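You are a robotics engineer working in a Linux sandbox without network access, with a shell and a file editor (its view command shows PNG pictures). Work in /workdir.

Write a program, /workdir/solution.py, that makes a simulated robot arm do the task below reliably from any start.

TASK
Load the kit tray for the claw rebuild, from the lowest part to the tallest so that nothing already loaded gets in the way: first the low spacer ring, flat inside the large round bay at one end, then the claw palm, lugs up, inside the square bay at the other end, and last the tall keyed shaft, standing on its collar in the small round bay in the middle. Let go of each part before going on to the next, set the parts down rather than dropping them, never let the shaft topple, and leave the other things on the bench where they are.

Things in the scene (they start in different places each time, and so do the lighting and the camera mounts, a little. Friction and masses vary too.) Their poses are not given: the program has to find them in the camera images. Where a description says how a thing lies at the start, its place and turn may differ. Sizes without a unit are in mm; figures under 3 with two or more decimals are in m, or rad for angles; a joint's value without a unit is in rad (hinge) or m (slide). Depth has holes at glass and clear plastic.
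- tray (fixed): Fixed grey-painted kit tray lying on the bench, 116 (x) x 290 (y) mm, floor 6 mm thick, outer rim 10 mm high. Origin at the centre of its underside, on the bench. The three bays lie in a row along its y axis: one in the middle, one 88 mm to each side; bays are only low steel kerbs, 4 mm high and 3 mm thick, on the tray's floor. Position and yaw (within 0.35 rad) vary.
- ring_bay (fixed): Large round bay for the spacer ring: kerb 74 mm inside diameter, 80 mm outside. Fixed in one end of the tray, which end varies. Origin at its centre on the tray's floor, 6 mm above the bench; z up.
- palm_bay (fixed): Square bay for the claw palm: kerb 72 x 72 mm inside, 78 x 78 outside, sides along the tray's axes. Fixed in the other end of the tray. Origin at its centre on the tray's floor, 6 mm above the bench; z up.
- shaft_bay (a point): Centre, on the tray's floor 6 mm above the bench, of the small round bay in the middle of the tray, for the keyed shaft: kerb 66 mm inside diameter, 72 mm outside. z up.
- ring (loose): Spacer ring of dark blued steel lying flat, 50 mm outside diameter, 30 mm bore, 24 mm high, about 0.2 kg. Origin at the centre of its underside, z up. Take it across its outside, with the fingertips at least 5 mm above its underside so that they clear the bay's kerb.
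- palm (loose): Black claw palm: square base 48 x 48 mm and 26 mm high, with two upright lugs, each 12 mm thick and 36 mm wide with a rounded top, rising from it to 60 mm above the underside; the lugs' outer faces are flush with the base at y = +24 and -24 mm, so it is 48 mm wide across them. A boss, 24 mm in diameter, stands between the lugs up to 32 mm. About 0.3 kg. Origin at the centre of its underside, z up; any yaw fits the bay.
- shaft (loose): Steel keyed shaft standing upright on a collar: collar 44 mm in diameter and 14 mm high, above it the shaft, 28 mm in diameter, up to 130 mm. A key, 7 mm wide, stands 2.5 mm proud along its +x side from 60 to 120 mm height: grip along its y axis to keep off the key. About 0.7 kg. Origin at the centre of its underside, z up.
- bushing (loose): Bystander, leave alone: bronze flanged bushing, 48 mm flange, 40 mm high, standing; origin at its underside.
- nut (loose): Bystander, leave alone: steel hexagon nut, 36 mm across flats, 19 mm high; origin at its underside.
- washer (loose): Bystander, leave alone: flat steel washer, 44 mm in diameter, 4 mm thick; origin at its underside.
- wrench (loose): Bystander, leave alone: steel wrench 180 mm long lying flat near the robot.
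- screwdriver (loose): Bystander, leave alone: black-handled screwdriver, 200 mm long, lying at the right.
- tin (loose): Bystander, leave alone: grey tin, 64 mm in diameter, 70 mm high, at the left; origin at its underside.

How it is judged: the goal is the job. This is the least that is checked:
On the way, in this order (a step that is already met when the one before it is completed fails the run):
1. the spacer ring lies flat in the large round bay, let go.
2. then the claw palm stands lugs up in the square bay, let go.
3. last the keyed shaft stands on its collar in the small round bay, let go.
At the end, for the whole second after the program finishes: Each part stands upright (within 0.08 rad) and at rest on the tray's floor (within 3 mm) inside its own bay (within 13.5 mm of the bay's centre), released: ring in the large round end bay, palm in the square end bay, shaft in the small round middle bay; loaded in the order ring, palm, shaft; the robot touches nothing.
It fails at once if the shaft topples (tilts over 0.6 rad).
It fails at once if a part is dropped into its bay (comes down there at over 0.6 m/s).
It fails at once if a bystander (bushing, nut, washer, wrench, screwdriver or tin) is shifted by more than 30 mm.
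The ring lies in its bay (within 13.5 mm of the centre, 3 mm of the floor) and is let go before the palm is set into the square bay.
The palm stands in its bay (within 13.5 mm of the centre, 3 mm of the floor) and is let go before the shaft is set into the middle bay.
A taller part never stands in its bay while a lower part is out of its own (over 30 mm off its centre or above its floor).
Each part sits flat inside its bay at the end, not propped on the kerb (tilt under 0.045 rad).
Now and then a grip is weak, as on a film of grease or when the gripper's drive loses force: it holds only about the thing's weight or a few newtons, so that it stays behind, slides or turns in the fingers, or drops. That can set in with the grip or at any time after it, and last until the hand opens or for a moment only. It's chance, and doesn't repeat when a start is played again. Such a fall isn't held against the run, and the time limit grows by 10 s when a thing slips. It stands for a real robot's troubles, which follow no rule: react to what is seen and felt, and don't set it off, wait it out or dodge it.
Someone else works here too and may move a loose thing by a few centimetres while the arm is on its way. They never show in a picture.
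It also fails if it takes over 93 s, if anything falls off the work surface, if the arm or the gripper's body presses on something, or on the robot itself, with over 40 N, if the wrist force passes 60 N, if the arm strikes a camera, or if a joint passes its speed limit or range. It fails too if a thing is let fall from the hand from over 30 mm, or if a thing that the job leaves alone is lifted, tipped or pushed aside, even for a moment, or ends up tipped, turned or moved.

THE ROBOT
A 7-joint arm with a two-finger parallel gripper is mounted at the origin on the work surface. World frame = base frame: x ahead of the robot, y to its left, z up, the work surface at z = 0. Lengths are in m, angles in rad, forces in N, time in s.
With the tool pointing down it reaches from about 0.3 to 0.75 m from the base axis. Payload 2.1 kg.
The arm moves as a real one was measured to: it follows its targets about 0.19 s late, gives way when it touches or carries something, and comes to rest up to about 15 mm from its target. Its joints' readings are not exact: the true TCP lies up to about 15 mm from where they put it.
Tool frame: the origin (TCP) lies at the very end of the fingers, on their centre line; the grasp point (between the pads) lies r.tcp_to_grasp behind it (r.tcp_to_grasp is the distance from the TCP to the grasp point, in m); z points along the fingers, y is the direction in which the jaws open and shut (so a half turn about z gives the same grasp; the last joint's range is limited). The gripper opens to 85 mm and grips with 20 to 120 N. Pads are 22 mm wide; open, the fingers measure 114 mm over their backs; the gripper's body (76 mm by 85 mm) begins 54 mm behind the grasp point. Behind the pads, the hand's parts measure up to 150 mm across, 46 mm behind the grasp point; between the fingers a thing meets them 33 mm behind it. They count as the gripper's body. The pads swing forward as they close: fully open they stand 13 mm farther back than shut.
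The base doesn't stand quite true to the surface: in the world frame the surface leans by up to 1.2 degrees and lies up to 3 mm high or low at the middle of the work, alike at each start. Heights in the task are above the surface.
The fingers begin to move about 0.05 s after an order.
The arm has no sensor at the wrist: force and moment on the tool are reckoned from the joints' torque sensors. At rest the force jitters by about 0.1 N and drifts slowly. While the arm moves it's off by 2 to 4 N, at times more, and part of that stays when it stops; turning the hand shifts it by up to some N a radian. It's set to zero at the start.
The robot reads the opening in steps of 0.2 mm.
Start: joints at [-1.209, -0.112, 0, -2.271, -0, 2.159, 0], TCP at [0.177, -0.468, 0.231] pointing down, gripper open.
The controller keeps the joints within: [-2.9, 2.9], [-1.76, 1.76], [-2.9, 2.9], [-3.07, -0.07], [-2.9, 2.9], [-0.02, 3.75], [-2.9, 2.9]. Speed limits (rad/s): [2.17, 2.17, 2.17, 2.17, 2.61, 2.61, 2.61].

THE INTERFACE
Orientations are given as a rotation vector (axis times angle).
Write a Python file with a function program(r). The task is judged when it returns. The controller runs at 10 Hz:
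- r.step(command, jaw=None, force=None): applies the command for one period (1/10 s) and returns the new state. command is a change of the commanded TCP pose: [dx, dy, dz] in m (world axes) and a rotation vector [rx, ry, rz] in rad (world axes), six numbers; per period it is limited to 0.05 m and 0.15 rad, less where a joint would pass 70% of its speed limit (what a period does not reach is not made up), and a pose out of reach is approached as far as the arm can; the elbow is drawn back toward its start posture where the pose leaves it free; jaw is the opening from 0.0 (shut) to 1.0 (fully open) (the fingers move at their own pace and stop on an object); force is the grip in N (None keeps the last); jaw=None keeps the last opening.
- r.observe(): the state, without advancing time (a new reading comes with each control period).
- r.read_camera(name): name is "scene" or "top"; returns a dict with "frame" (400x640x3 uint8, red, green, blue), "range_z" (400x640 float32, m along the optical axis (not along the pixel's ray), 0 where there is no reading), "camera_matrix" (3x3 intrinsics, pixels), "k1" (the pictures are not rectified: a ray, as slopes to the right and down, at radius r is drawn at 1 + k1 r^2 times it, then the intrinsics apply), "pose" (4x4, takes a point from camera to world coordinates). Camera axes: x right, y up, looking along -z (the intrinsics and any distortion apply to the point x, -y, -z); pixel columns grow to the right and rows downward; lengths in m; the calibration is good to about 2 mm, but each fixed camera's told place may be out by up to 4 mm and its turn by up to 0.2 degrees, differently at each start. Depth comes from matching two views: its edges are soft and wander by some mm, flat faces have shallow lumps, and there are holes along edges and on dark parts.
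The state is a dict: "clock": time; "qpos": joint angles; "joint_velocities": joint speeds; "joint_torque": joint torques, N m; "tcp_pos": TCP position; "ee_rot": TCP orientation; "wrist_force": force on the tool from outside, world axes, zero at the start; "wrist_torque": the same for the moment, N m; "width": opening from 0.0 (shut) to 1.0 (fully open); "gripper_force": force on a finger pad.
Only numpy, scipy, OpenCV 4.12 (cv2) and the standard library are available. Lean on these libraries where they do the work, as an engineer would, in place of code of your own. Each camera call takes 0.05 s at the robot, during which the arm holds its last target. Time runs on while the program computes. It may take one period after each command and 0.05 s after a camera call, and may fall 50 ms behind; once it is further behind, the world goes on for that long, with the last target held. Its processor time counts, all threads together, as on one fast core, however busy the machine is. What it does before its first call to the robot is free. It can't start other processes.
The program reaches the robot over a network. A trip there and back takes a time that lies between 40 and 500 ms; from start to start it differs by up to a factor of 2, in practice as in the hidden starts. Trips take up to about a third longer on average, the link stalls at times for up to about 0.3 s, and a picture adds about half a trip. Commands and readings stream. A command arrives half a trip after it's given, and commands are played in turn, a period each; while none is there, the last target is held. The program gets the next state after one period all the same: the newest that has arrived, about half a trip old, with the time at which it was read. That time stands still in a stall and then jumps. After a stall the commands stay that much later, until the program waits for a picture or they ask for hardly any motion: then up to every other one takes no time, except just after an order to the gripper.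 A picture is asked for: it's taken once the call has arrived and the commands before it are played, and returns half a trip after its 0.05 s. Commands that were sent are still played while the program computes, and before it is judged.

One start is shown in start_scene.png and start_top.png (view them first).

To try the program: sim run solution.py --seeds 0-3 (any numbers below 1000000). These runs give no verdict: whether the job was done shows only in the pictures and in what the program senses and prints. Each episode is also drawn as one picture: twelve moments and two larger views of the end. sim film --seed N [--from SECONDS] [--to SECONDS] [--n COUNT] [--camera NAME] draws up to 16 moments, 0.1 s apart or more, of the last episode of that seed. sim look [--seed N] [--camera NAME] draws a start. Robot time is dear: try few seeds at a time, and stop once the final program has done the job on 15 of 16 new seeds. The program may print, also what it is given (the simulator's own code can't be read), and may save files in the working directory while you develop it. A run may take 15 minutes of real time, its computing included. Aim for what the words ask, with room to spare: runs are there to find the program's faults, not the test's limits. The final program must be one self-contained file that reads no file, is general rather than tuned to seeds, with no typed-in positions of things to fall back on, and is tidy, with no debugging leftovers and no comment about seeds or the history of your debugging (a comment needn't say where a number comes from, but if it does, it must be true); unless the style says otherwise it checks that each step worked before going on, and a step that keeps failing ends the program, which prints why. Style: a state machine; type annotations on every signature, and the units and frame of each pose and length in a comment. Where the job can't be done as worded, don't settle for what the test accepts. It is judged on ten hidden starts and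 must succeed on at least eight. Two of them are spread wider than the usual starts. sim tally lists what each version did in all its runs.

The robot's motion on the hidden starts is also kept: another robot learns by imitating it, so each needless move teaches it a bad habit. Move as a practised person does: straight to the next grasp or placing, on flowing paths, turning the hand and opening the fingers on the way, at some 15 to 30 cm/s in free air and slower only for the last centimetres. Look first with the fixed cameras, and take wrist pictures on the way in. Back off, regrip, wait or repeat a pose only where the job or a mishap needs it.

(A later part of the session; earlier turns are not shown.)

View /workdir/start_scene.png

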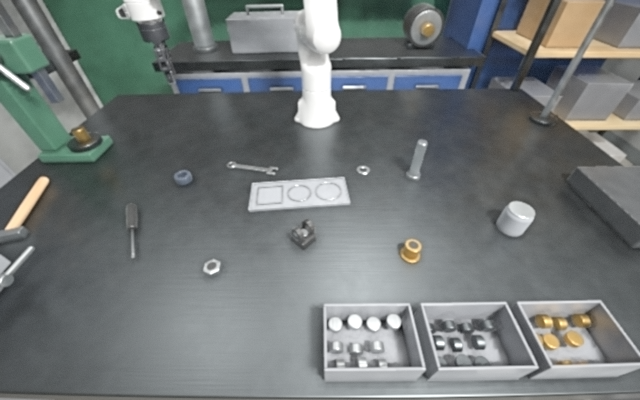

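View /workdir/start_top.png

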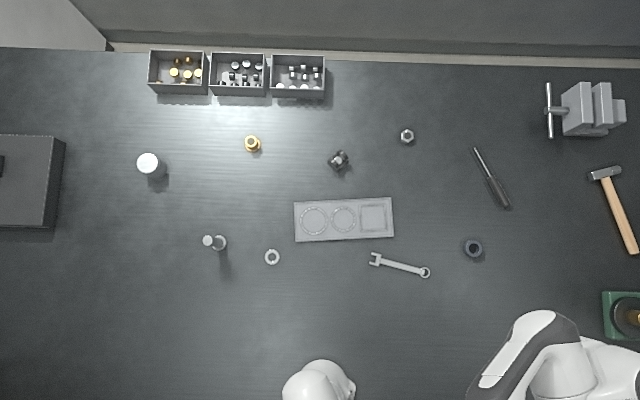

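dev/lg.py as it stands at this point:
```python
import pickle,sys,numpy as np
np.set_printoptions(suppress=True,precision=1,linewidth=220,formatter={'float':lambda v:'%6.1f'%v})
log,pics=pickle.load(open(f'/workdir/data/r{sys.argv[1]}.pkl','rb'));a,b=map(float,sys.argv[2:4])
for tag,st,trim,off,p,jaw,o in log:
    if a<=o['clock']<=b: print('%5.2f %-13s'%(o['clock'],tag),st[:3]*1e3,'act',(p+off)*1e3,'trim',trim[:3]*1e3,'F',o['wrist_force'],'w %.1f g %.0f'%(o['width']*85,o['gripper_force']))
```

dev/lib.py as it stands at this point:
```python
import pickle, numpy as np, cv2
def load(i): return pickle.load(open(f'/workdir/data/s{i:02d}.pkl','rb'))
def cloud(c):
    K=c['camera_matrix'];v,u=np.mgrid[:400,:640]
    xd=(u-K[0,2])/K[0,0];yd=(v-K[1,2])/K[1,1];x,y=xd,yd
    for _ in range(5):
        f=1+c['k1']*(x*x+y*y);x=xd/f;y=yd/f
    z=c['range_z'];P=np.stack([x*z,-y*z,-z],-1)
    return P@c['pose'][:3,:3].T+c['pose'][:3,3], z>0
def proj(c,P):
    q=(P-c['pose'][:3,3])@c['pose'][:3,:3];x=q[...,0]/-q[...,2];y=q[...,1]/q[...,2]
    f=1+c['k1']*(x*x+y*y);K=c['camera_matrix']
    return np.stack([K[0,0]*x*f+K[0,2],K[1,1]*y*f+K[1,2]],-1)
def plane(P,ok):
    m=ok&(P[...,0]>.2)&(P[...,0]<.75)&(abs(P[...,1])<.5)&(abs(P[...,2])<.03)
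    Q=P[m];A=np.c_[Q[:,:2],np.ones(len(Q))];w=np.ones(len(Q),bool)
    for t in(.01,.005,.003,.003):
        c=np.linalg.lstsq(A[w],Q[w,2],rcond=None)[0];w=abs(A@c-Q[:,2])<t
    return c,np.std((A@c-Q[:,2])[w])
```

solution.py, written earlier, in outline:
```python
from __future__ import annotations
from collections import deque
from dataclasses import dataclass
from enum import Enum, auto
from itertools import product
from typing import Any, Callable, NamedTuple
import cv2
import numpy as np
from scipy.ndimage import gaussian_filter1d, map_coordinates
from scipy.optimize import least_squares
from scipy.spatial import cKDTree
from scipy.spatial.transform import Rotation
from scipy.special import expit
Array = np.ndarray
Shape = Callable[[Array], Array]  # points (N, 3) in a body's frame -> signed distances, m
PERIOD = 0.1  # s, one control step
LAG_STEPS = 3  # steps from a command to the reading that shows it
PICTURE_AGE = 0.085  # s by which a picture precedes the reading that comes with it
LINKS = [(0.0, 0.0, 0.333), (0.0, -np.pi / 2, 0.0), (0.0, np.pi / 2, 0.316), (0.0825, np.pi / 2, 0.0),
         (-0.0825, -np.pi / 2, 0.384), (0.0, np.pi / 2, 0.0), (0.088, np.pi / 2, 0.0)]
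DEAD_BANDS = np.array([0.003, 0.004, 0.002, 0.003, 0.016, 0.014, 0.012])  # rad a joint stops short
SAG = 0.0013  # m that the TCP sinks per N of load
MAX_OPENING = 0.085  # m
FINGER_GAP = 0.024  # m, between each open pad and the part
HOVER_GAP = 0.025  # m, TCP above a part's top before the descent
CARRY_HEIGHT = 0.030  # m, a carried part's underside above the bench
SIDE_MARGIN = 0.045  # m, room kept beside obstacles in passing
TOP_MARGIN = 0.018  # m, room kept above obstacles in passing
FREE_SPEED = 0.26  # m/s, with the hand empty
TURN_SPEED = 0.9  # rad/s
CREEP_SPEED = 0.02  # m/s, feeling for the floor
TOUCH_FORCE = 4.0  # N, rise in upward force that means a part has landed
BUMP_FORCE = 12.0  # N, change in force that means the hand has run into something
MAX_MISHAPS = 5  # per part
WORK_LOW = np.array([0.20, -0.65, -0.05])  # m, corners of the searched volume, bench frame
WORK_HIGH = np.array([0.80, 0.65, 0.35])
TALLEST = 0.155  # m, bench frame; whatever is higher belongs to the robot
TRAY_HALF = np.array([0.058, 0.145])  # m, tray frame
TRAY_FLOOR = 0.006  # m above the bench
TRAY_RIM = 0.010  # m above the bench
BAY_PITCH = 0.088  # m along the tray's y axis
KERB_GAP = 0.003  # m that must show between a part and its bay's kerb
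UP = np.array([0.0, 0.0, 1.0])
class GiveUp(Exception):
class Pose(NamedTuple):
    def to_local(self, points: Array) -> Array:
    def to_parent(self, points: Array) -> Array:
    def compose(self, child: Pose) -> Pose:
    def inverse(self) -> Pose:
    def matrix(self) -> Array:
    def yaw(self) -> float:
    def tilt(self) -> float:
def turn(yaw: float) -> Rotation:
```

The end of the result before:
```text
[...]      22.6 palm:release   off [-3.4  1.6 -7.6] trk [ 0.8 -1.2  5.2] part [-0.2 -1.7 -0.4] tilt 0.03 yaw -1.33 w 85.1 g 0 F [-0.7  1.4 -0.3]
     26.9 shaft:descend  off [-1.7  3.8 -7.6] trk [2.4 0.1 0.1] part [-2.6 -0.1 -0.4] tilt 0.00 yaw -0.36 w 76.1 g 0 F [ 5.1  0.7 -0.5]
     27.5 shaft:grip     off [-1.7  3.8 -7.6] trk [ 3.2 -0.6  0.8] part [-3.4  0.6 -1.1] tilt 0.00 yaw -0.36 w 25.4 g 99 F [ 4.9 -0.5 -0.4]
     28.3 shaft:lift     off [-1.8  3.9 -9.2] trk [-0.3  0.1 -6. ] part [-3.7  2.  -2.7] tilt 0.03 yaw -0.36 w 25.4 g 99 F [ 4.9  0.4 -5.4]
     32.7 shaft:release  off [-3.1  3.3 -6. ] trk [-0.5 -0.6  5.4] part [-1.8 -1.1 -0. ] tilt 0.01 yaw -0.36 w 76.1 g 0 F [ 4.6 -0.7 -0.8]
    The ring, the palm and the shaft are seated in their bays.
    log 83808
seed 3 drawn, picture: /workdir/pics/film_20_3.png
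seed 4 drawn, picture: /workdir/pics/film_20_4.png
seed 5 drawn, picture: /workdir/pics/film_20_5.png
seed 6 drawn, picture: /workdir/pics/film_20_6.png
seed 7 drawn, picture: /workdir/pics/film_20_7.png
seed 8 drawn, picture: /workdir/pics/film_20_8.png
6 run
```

```bash
cd /workdir/dev; python3 lg.py 46436 5.3 9.6 | cut -c1-150; cat > pv.py <<'E'
import sys;sys.path.insert(0,'/workdir')
from lib import *
import solution as S
cols=[]
for a in sys.argv[1:]:
    k,tag,n=a.split(',');log,pics=pickle.load(open(f'../data/r{k}.pkl','rb'));cam=S.Camera(pics[0][2])
    i=[i for i,p in enumerate(pics) if p[0]==tag][int(n)];_,_,pic,o,_=pics[i];off,poses=pics[min(i+1,len(pics)-1)][4]
    name=tag.split(':')[0];part={p.name:p for p in S.LOAD_ORDER}[name];pose=S.Pose(*poses[name]);v=S.View(cam,pic)
    u,w=[int(x) for x in cam.project(pose.pos+[0,0,.04])]
    crop=lambda im:cv2.resize(im[w-35:w+35,u-35:u+35],(400,400),interpolation=cv2.INTER_NEAREST)
    h=cam.pose.to_parent(cam.rays*pic['range_z'][...,None])[...,2];hm=cv2.applyColorMap(np.clip(h/.1*255,0,255).astype('u1'),cv2.COLORMAP_TURBO);hm[pic['range_z']==0]=255
    im=np.full((400,400,3),255,'u1');P=v.points[S.around(v.points,pose.pos,.065)&(v.points[:,2]>.012)&(v.points[:,2]<pose.pos[2]+part.height+.01)];d=part.shape(pose.to_local(P))
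    for p,e in zip(P-pose.pos,d): cv2.circle(im,(int(200+p[1]*3000),int(200+p[0]*3000)),2,(0,0,255) if e>.002 else (255,0,0) if e<-.002 else (0,0,0),-1)
    cv2.circle(im,(200,200),75,(0,200,0));cols.append(np.vstack([crop(pic['frame'][...,::-1]),crop(hm),im]))
cv2.imwrite('../pics/h.png',np.hstack(cols))
E
python3 pv.py 57053,palm:align,0 57053,palm:lift,0 83808,ring:lift,0 83808,ring:place,0 52874,palm:lift,0
```

View /workdir/pics/h.png

```text
 5.33 ring:descend  [ 670.9  110.6    8.0] act [ 667.3  107.9   11.6] trim [   5.2    3.4   -0.4] F [  -2.2    1.1   -0.5] w 85.1 g 0
 5.42 ring:descend  [ 670.9  110.6    8.0] act [ 667.6  109.2    9.4] trim [   5.0    3.8   -0.5] F [  -1.4    1.6   -0.5] w 85.1 g 0
 5.53 ring:descend  [ 670.9  110.6    8.0] act [ 668.0  110.5    9.1] trim [   4.6    3.7   -0.7] F [  -1.6    2.0   -0.7] w 85.1 g 0
 5.62 ring:descend  [ 670.9  110.6    8.0] act [ 668.7  111.0    9.7] trim [   4.9    2.6   -0.8] F [  -2.0    1.4   -0.3] w 85.1 g 0
 5.84 ring:grip     [ 669.8  111.0    7.8] act [ 668.2  110.4    9.4] trim [   4.9    2.6   -0.8] F [  -1.4    1.7   -0.1] w 84.4 g 0
 5.94 ring:grip     [ 669.8  111.0    7.8] act [ 668.1  110.3    9.3] trim [   4.9    2.6   -0.8] F [  -1.6    1.9   -0.1] w 71.7 g 0
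 6.04 ring:grip     [ 669.8  111.0    7.8] act [ 668.1  110.3    9.1] trim [   4.9    2.6   -0.8] F [  -1.3    1.7    0.3] w 57.5 g 0
 6.14 ring:grip     [ 669.8  111.0    7.8] act [ 669.7  111.0   10.8] trim [   4.9    2.6   -0.8] F [  -1.3    2.0   -1.0] w 47.6 g 62
 6.23 ring:grip     [ 669.8  111.0    7.8] act [ 669.6  110.9   10.1] trim [   4.9    2.6   -0.8] F [  -2.6    1.9    1.7] w 47.6 g 62
 6.34 ring:lift     [ 669.8  111.0    8.7] act [ 669.8  110.9   10.1] trim [   4.6    1.3    0.2] F [  -2.7    1.9    2.5] w 47.6 g 62
 6.44 ring:lift     [ 669.8  111.0   14.3] act [ 669.6  110.5    9.7] trim [   2.1    0.3    1.4] F [  -2.2    1.8    1.0] w 48.3 g 11
 6.54 ring:lift     [ 669.8  111.0   24.1] act [ 669.9  110.3    9.7] trim [   0.0    1.0    1.9] F [  -1.9    1.8    0.3] w 48.3 g 11
 6.64 ring:lift     [ 669.8  111.0   33.2] act [ 670.4  110.4   10.4] trim [  -1.2    1.9    2.2] F [  -0.9    1.3   -0.7] w 48.0 g 15
 6.73 ring:lift     [ 669.8  111.0   37.3] act [ 671.3  110.9   13.5] trim [  -1.8    2.2    2.4] F [  -1.3    1.5   -2.3] w 48.0 g 15
 6.83 ring:lift     [ 669.8  111.0   37.8] act [ 671.5  111.3   20.4] trim [  -2.1    2.3    2.6] F [  -1.2    1.3   -1.9] w 47.6 g 15
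 6.94 ring:lift     [ 669.8  111.0   37.8] act [ 672.4  112.0   29.4] trim [  -2.3    2.1    2.8] F [  -2.0   -0.0    0.7] w 33.4 g 0
 7.16 ring:search   [ 670.5  111.6   38.3] act [ 673.8  112.8   38.8] trim [  -2.3    2.1    2.8] F [  -1.6    1.0    0.6] w 1.5 g 0
 7.26 ring:search   [ 670.5  111.6   38.3] act [ 673.6  112.8   38.7] trim [  -2.3    2.1    2.8] F [  -1.8    1.2    0.7] w 15.4 g 0
 7.36 ring:search   [ 670.5  111.6   38.3] act [ 673.5  112.7   38.6] trim [  -2.3    2.1    2.8] F [  -1.5    1.4    0.5] w 30.2 g 0
 7.46 ring:search   [ 670.5  111.6   38.3] act [ 673.5  112.6   38.5] trim [  -2.3    2.1    2.8] F [  -1.6    1.8    0.7] w 45.1 g 0
 7.56 ring:search   [ 670.5  111.6   38.3] act [ 673.4  112.6   38.4] trim [  -2.3    2.1    2.8] F [  -1.6    1.5    0.5] w 60.0 g 0
 7.66 ring:search   [ 670.5  111.6   38.3] act [ 673.3  112.6   38.2] trim [  -2.3    2.1    2.8] F [  -1.3    1.7    0.7] w 73.9 g 0
 7.75 ring:search   [ 670.5  111.6   38.3] act [ 673.3  112.6   38.2] trim [  -2.3    2.1    2.8] F [  -1.4    1.7    1.0] w 84.6 g 0
 7.86 ring:search   [ 670.5  111.6   39.8] act [ 673.2  112.6   38.0] trim [  -1.7    0.2    1.6] F [  -1.3    1.8    1.2] w 85.1 g 0
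 7.96 ring:search   [ 670.5  111.6   47.7] act [ 673.2  112.1   37.9] trim [  -2.1   -0.7    0.9] F [  -1.6    1.9    1.0] w 85.1 g 0
 8.05 ring:search   [ 670.5  111.6   58.5] act [ 673.4  111.4   38.0] trim [  -2.4   -0.1    0.6] F [  -1.1    1.3    0.1] w 85.1 g 0
 8.16 ring:search   [ 670.5  111.6   64.4] act [ 673.3  110.8   40.6] trim [  -2.9    1.2    0.4] F [  -1.8    1.0   -1.4] w 85.1 g 0
 8.25 ring:search   [ 670.5  111.6   65.0] act [ 673.0  110.7   46.6] trim [  -3.1    2.0    0.4] F [  -2.1    0.5   -1.5] w 85.1 g 0
 8.36 ring:search   [ 670.5  111.6   65.0] act [ 673.0  111.5   55.4] trim [  -3.3    2.3    0.4] F [  -0.5    1.1    0.8] w 85.1 g 0
 8.46 ring:search   [ 670.5  111.6   65.0] act [ 673.2  112.2   61.1] trim [  -3.4    2.2    0.5] F [  -1.4    0.9    0.3] w 85.1 g 0
 8.68 ring:approach [ 670.6  110.3   63.7] act [ 673.1  112.1   61.9] trim [  -2.7    0.0    0.5] F [  -1.5    0.3    0.3] w 85.1 g 0
 8.77 ring:approach [ 671.0  107.5   63.7] act [ 673.1  111.7   61.8] trim [  -2.4   -1.8    0.7] F [  -1.6   -0.1    0.1] w 85.1 g 0
 8.88 ring:approach [ 671.2  106.6   63.7] act [ 673.3  110.1   61.8] trim [  -2.4   -2.6    1.0] F [  -1.4    0.9   -0.7] w 85.1 g 0
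 8.97 ring:approach [ 671.2  106.6   61.9] act [ 673.7  107.3   61.7] trim [  -1.5   -1.9    1.4] F [  -1.2    1.9   -0.2] w 85.1 g 0
 9.07 ring:approach [ 671.2  106.6   54.4] act [ 674.1  104.7   61.6] trim [   0.0   -0.3   -0.1] F [  -1.6    2.5   -0.3] w 85.1 g 0
 9.17 ring:approach [ 671.2  106.6   48.8] act [ 674.0  103.7   61.4] trim [   0.6    1.6   -1.1] F [  -1.7    2.2   -0.3] w 85.1 g 0
 9.27 ring:approach [ 671.2  106.6   48.3] act [ 672.6  103.7   59.4] trim [   0.7    3.0   -1.7] F [  -2.1    1.4   -0.1] w 85.1 g 0
 9.37 ring:approach [ 671.2  106.6   48.3] act [ 670.6  104.8   55.2] trim [   0.8    3.6   -2.1] F [  -2.3    0.6   -0.7] w 85.1 g 0
 9.59 ring:descend  [ 671.1  106.8   48.6] act [ 669.3  107.5   49.0] trim [   1.7    1.6   -1.5] F [  -2.2    2.5    0.4] w 85.1 g 0
```

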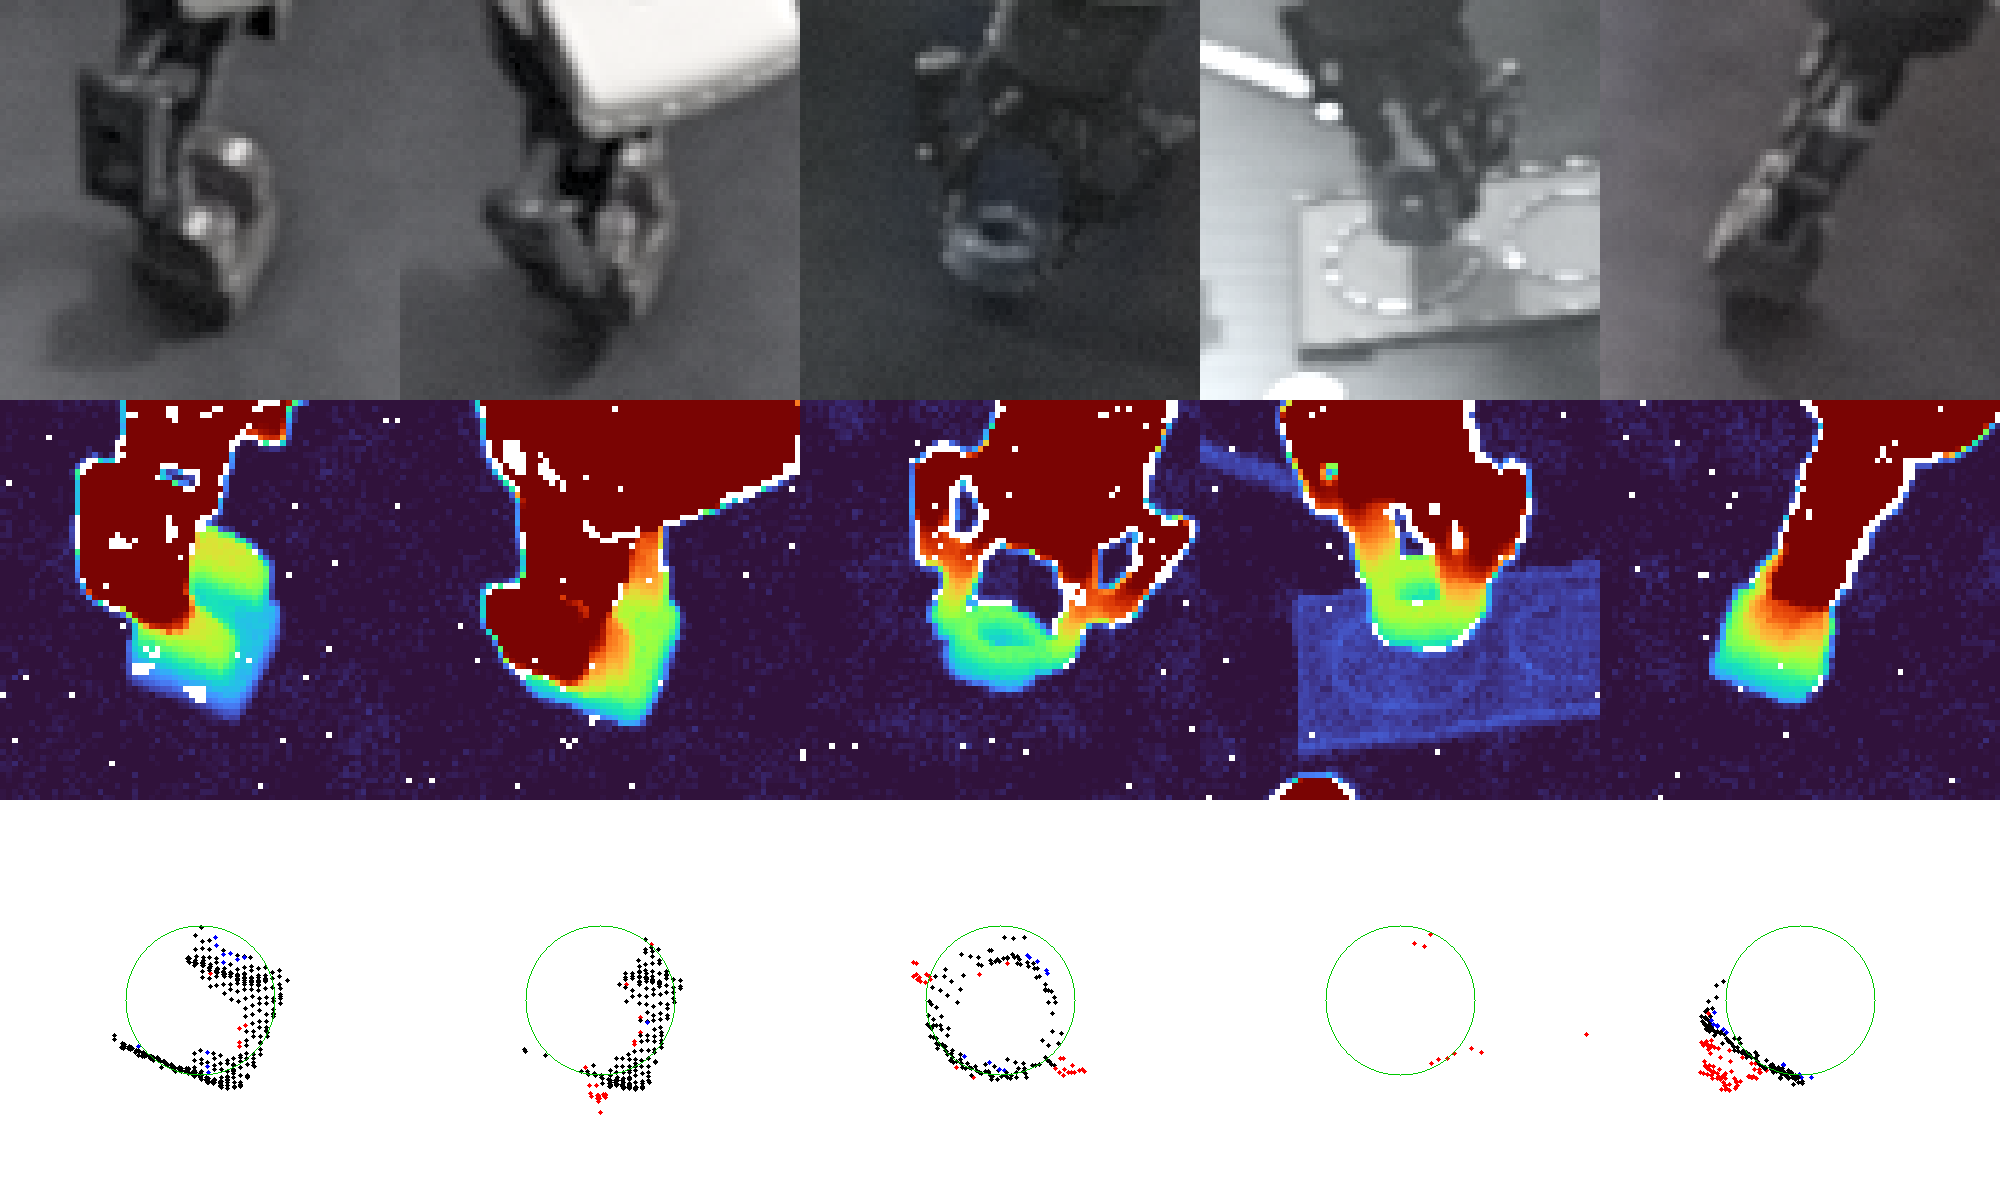

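```bash
cd /workdir/dev; cat > t5.py <<'E'
import sys,glob;sys.path.insert(0,'/workdir')
from lib import *
import solution as S
np.set_printoptions(suppress=True,linewidth=220,formatter={'float':lambda v:'%5.1f'%v})
for k in sys.argv[1:]:
    log,pics=pickle.load(open(f'../data/r{k}.pkl','rb'));cam=S.Camera(pics[0][2]);print(k)
    for tag,n,pic,o,(off,poses) in pics[2:]:
        v=S.View(cam,pic);rd=cam.level.compose(S.Pose(o['tcp_pos'],S.Rotation.from_rotvec(o['ee_rot'])))
        vel=S.jacobian(o['qpos'],o['tcp_pos'])[:3]@o['joint_velocities'];e=S.Pose(rd.pos-vel*.085+off,rd.rot);P=v.points[v.points[:,2]>.01];w=o['width']*.085
        r=[S.find_hand(e,w,P,s) for s in(.007,.018)]
        Q=P[S.within(S.Pose(r[0],e.rot).to_local(P),np.array([-.05,-.087,-.165]),np.array([.05,.087,-.05]))]
        print('  %-14s'%tag,*[(x-e.pos+off)*1e3 for x in r],'v',vel*1e3,len(Q),'%.2f'%S.misfit(S.hand_shape(w),S.Pose(r[0],e.rot),Q),'yaw %.1f'%rd.yaw)
E
python3 t5.py 57053 52874 83808 46436
```

```text
57053
  ring:align     [ -2.4   2.5  -2.4] [ -2.4   2.5  -2.4] v [-13.5 -28.9   0.2] 1101 0.18 yaw 0.0
  ring:descend   [ -2.1   3.6  -3.4] [ -2.1   3.6  -3.4] v [  4.6   2.1   1.3] 956 0.15 yaw 0.0
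  ring:lift      [ -2.1   3.4  -4.1] [ -2.1   3.4  -4.1] v [  1.5  -1.3  27.9] 948 0.16 yaw 0.0
  ring:place     [ -4.3  -0.9  -3.2] [ -4.3  -0.9  -3.2] v [ -0.2 -13.0  -2.7] 647 0.15 yaw 0.0
  ring:release   [ -4.7  -0.3  -3.0] [ -4.7  -0.3  -3.0] v [ -1.0  -1.7  -0.7] 664 0.16 yaw 0.0
  palm:align     [ -3.9   2.5   1.7] [ -3.9   2.5   1.7] v [  8.8   2.1   1.7] 538 0.19 yaw 1.2
  palm:descend   [ -3.2   3.0  -6.4] [ -3.2   3.0  -6.4] v [  5.1   2.5   4.3] 418 0.12 yaw 1.2
  palm:lift      [ -2.9   3.5  -7.5] [ -2.9   3.5  -7.5] v [ -1.1   5.8   0.7] 368 0.10 yaw 1.2
  palm:place     [ -3.8  -2.1  -3.7] [ -3.3  -2.0   2.2] v [  9.3 -20.2  -5.0] 587 0.14 yaw 1.4
  palm:release   [ -3.9  -2.5  -4.0] [ -3.9  -2.5  -4.0] v [  0.7  -0.8   0.2] 556 0.14 yaw 1.4
  shaft:align    [ -3.2  -3.2  -4.8] [ -3.2  -3.2  -4.8] v [ 17.8 -15.7   4.7] 1509 0.17 yaw 2.0
  shaft:descend  [ -3.8  -3.2  -5.7] [ -3.8  -3.2  -5.7] v [ -1.0   3.1  -3.2] 1171 0.19 yaw 2.0
  shaft:lift     [ -3.5  -2.7  -5.8] [ -3.5  -2.7  -5.8] v [ -0.6   2.0  33.9] 1279 0.18 yaw 2.0
  shaft:place    [ -3.5  -1.3  -4.4] [ -3.5  -1.3  -4.4] v [  4.2  -0.3   4.7] 802 0.14 yaw 2.0
  shaft:release  [ -3.7  -1.9  -4.8] [ -3.7  -1.9  -4.8] v [ -0.6   1.9   0.5] 864 0.12 yaw 2.0
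  shaft:finish   [ -3.6  -1.0  -3.7] [ -3.6  -1.0  -3.7] v [ -5.1   0.2  -1.6] 1109 0.15 yaw 2.0
52874
  ring:align     [ -1.9   4.2  -3.1] [ -1.9   4.2  -3.1] v [ -1.7 -28.5  -0.9] 1118 0.12 yaw 0.0
  ring:descend   [ -1.8   4.6  -2.4] [ -1.8   4.6  -2.4] v [ -3.0  -9.8  -2.6] 982 0.13 yaw 0.0
  ring:lift      [ -1.9   4.5  -3.9] [ -1.9   4.5  -3.9] v [  0.4  -8.5  23.2] 1044 0.13 yaw 0.0
  ring:place     [ -2.4   2.1  -2.2] [ -2.4   2.1  -2.2] v [ -1.7  -2.9  -2.9] 806 0.15 yaw 0.0
  ring:release   [ -2.4   2.1  -2.2] [ -2.4   2.1  -2.2] v [  1.6  -1.2   0.8] 759 0.15 yaw 0.0
  palm:align     [ -1.6  -2.8  -4.3] [ -1.6  -2.8  -4.3] v [ 22.9 -16.3  -5.4] 640 0.17 yaw 1.0
  palm:descend   [ -3.5  -2.9  -3.7] [ -3.5  -2.9  -3.7] v [ -7.7   5.7  -2.9] 557 0.14 yaw 1.0
  palm:lift      [ -3.5  -2.8  -4.0] [ -3.5  -2.8  -4.0] v [ -7.3   8.0  18.6] 615 0.17 yaw 1.0
  palm:place     [ -2.9  -1.7  -4.5] [ -2.9  -1.7  -4.5] v [ -3.7   9.8  -2.2] 532 0.13 yaw 1.4
  palm:place     [ -2.3  -1.6  -4.4] [ -2.3  -1.6  -4.4] v [  1.2  -0.9  -0.0] 501 0.12 yaw 1.5
  palm:release   [ -2.6  -1.3  -4.0] [ -2.6  -1.3  -4.0] v [  0.3  -0.2  -0.3] 552 0.13 yaw 1.5
  shaft:align    [ -0.9   4.2  -3.5] [ -0.9   4.2  -3.5] v [  7.5  15.4  -4.4] 753 0.14 yaw 1.9
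  shaft:descend  [ -0.7   3.7  -3.1] [ -0.7   3.7  -3.1] v [  2.4  -1.7   0.5] 659 0.13 yaw 1.9
  shaft:lift     [ -0.4   3.9  -4.0] [ -0.4   3.9  -4.0] v [  0.5  -4.0  34.0] 680 0.12 yaw 1.9
  shaft:place    [ -1.9   0.1  -3.6] [ -1.9   0.1  -3.6] v [  7.9 -13.7   0.3] 803 0.14 yaw 1.9
  shaft:release  [ -2.5  -0.6  -4.0] [ -2.5  -0.6  -4.0] v [  0.0  -0.0  -0.2] 813 0.13 yaw 1.9
  shaft:finish   [ -2.3   0.3  -3.6] [ -2.3   0.3  -3.6] v [ -5.2  -0.8  -3.4] 1115 0.13 yaw 1.9
83808
  ring:align     [ -2.1  -2.3  -7.6] [ -2.1  -2.3  -7.6] v [ 10.2  -5.2  -9.0] 736 0.18 yaw -0.6
  ring:descend   [ -2.6  -1.6  -7.6] [ -2.6  -1.6  -7.6] v [ -6.6   2.9  -4.3] 773 0.17 yaw -0.6
  ring:lift      [ -2.7  -0.9  -8.7] [ -2.7  -0.9  -8.7] v [  1.3   5.1  24.4] 723 0.16 yaw -0.6
  ring:place     [ -4.1   1.2  -6.8] [ -4.1   1.2  -6.8] v [  2.4  -1.8   2.0] 715 0.13 yaw -0.6
  ring:release   [ -3.0   3.2  -6.4] [ -3.0   3.2  -6.4] v [  0.2   1.5  -0.6] 708 0.14 yaw -0.6
  palm:align     [ -2.2   3.3  -5.4] [ -2.2   3.3  -5.4] v [ 10.0  14.7  -6.9] 739 0.18 yaw -0.8
  palm:descend   [ -2.1   3.2  -6.5] [ -2.1   3.2  -6.5] v [  4.0  -3.0   3.1] 629 0.13 yaw -0.8
  palm:lift      [ -2.2   3.7  -6.6] [ -2.2   3.7  -6.6] v [ -0.0  -1.0  13.6] 670 0.12 yaw -0.7
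  palm:place     [ -2.8   1.0  -8.0] [ -2.8   1.0  -8.0] v [  5.0 -10.6   0.4] 508 0.17 yaw -1.3
  palm:release   [ -3.4   1.6  -7.6] [ -3.4   1.6  -7.6] v [ -0.6  -1.1  -0.3] 544 0.14 yaw -1.3
  shaft:align    [ -1.9   3.8  -7.8] [ -1.9   3.8  -7.8] v [  5.4   9.5  11.6] 1909 0.11 yaw -0.4
  shaft:descend  [ -1.7   3.8  -7.6] [ -1.7   3.8  -7.6] v [  7.1  -1.1   0.4] 1564 0.12 yaw -0.4
  shaft:lift     [ -1.8   3.9  -9.2] [ -1.8   3.9  -9.2] v [ -1.2  -0.1  31.9] 1618 0.13 yaw -0.4
  shaft:place    [ -2.8   3.7  -7.2] [ -2.8   3.7  -7.2] v [ -0.8  -0.3  -2.1] 1103 0.14 yaw -0.4
  shaft:release  [ -3.1   3.3  -6.0] [ -3.1   3.3  -6.0] v [  0.6   0.1   1.0] 1074 0.15 yaw -0.4
  shaft:finish   [ -2.7   3.2  -6.5] [ -2.7   3.2  -6.5] v [ -2.3   0.0   0.7] 1320 0.14 yaw -0.4
46436
  ring:align     [ -5.4  -0.0  -4.5] [ -5.4  -0.0  -4.5] v [ 13.7 -22.9   2.4] 1191 0.15 yaw -0.4
  ring:descend   [ -6.6   0.3  -4.8] [ -6.6   0.3  -4.8] v [  1.9  -7.8  -2.1] 961 0.13 yaw -0.4
  ring:lift      [ -5.9   1.0  -4.3] [ -5.9   1.0  -4.3] v [  2.8   0.7  36.7] 1036 0.16 yaw -0.4
  ring:search    [ -5.9   0.6  -5.5] [ -5.9   0.6  -5.5] v [ -0.4   0.6   2.5] 1305 0.12 yaw -0.4
  ring:align     [ -5.9   0.8  -5.0] [ -5.9   0.8  -5.0] v [ -4.0  11.8 -29.1] 1194 0.13 yaw -0.4
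  ring:descend   [ -5.7   0.7  -4.9] [ -5.7   0.7  -4.9] v [  5.7   2.5   1.3] 959 0.14 yaw -0.4
  ring:lift      [ -5.9   0.5  -6.0] [ -5.9   0.5  -6.0] v [  1.7   0.2  25.4] 1000 0.12 yaw -0.4
  ring:place     [ -6.4   2.0  -3.3] [ -6.4   2.0  -3.3] v [ -3.2  -1.7  -3.2] 877 0.16 yaw -0.4
  ring:release   [ -6.5   2.3  -3.1] [ -6.5   2.3  -3.1] v [  0.1  -1.2  -0.1] 816 0.14 yaw -0.4
  palm:align     [ -5.5  -1.2  -4.0] [ -5.5  -1.2  -4.0] v [  9.0 -17.1   0.8] 875 0.13 yaw -1.4
  palm:descend   [ -5.6  -1.2  -4.1] [ -5.6  -1.2  -4.1] v [  3.4   5.2   3.6] 753 0.13 yaw -1.4
  palm:lift      [ -5.7  -0.8  -4.3] [ -5.7  -0.8  -4.3] v [  3.0   1.9  30.1] 778 0.14 yaw -1.4
  palm:place     [ -5.6   3.9  -2.6] [ -5.6   3.9  -2.6] v [ 11.7  14.6   1.0] 736 0.13 yaw -1.8
  palm:release   [ -5.9   4.6  -3.3] [ -5.9   4.6  -3.3] v [ -0.7   0.7  -0.8] 708 0.15 yaw -1.8
  shaft:align    [ -2.9   5.7  -5.0] [ -2.9   5.7  -5.0] v [ 20.4  18.4   2.8] 1623 0.19 yaw -2.3
  shaft:descend  [ -3.7   4.6  -3.1] [ -3.7   4.6  -3.1] v [ -2.5  -5.9  -2.2] 1400 0.18 yaw -2.3
  shaft:lift     [ -3.6   5.3  -5.8] [ -3.6   5.3  -5.8] v [  0.2  -2.3  33.7] 1461 0.19 yaw -2.3
  shaft:place    [ -4.9   3.3  -4.2] [ -4.9   3.3  -4.2] v [ -4.4  -1.4  -3.6] 1178 0.14 yaw -2.3
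  shaft:release  [ -5.2   3.6  -4.6] [ -5.2   3.6  -4.6] v [  0.0  -0.1   0.7] 1066 0.14 yaw -2.3
  shaft:finish   [ -5.1   3.8  -3.9] [ -5.1   3.8  -3.9] v [ -2.6   2.9  -1.9] 1443 0.14 yaw -2.3
```

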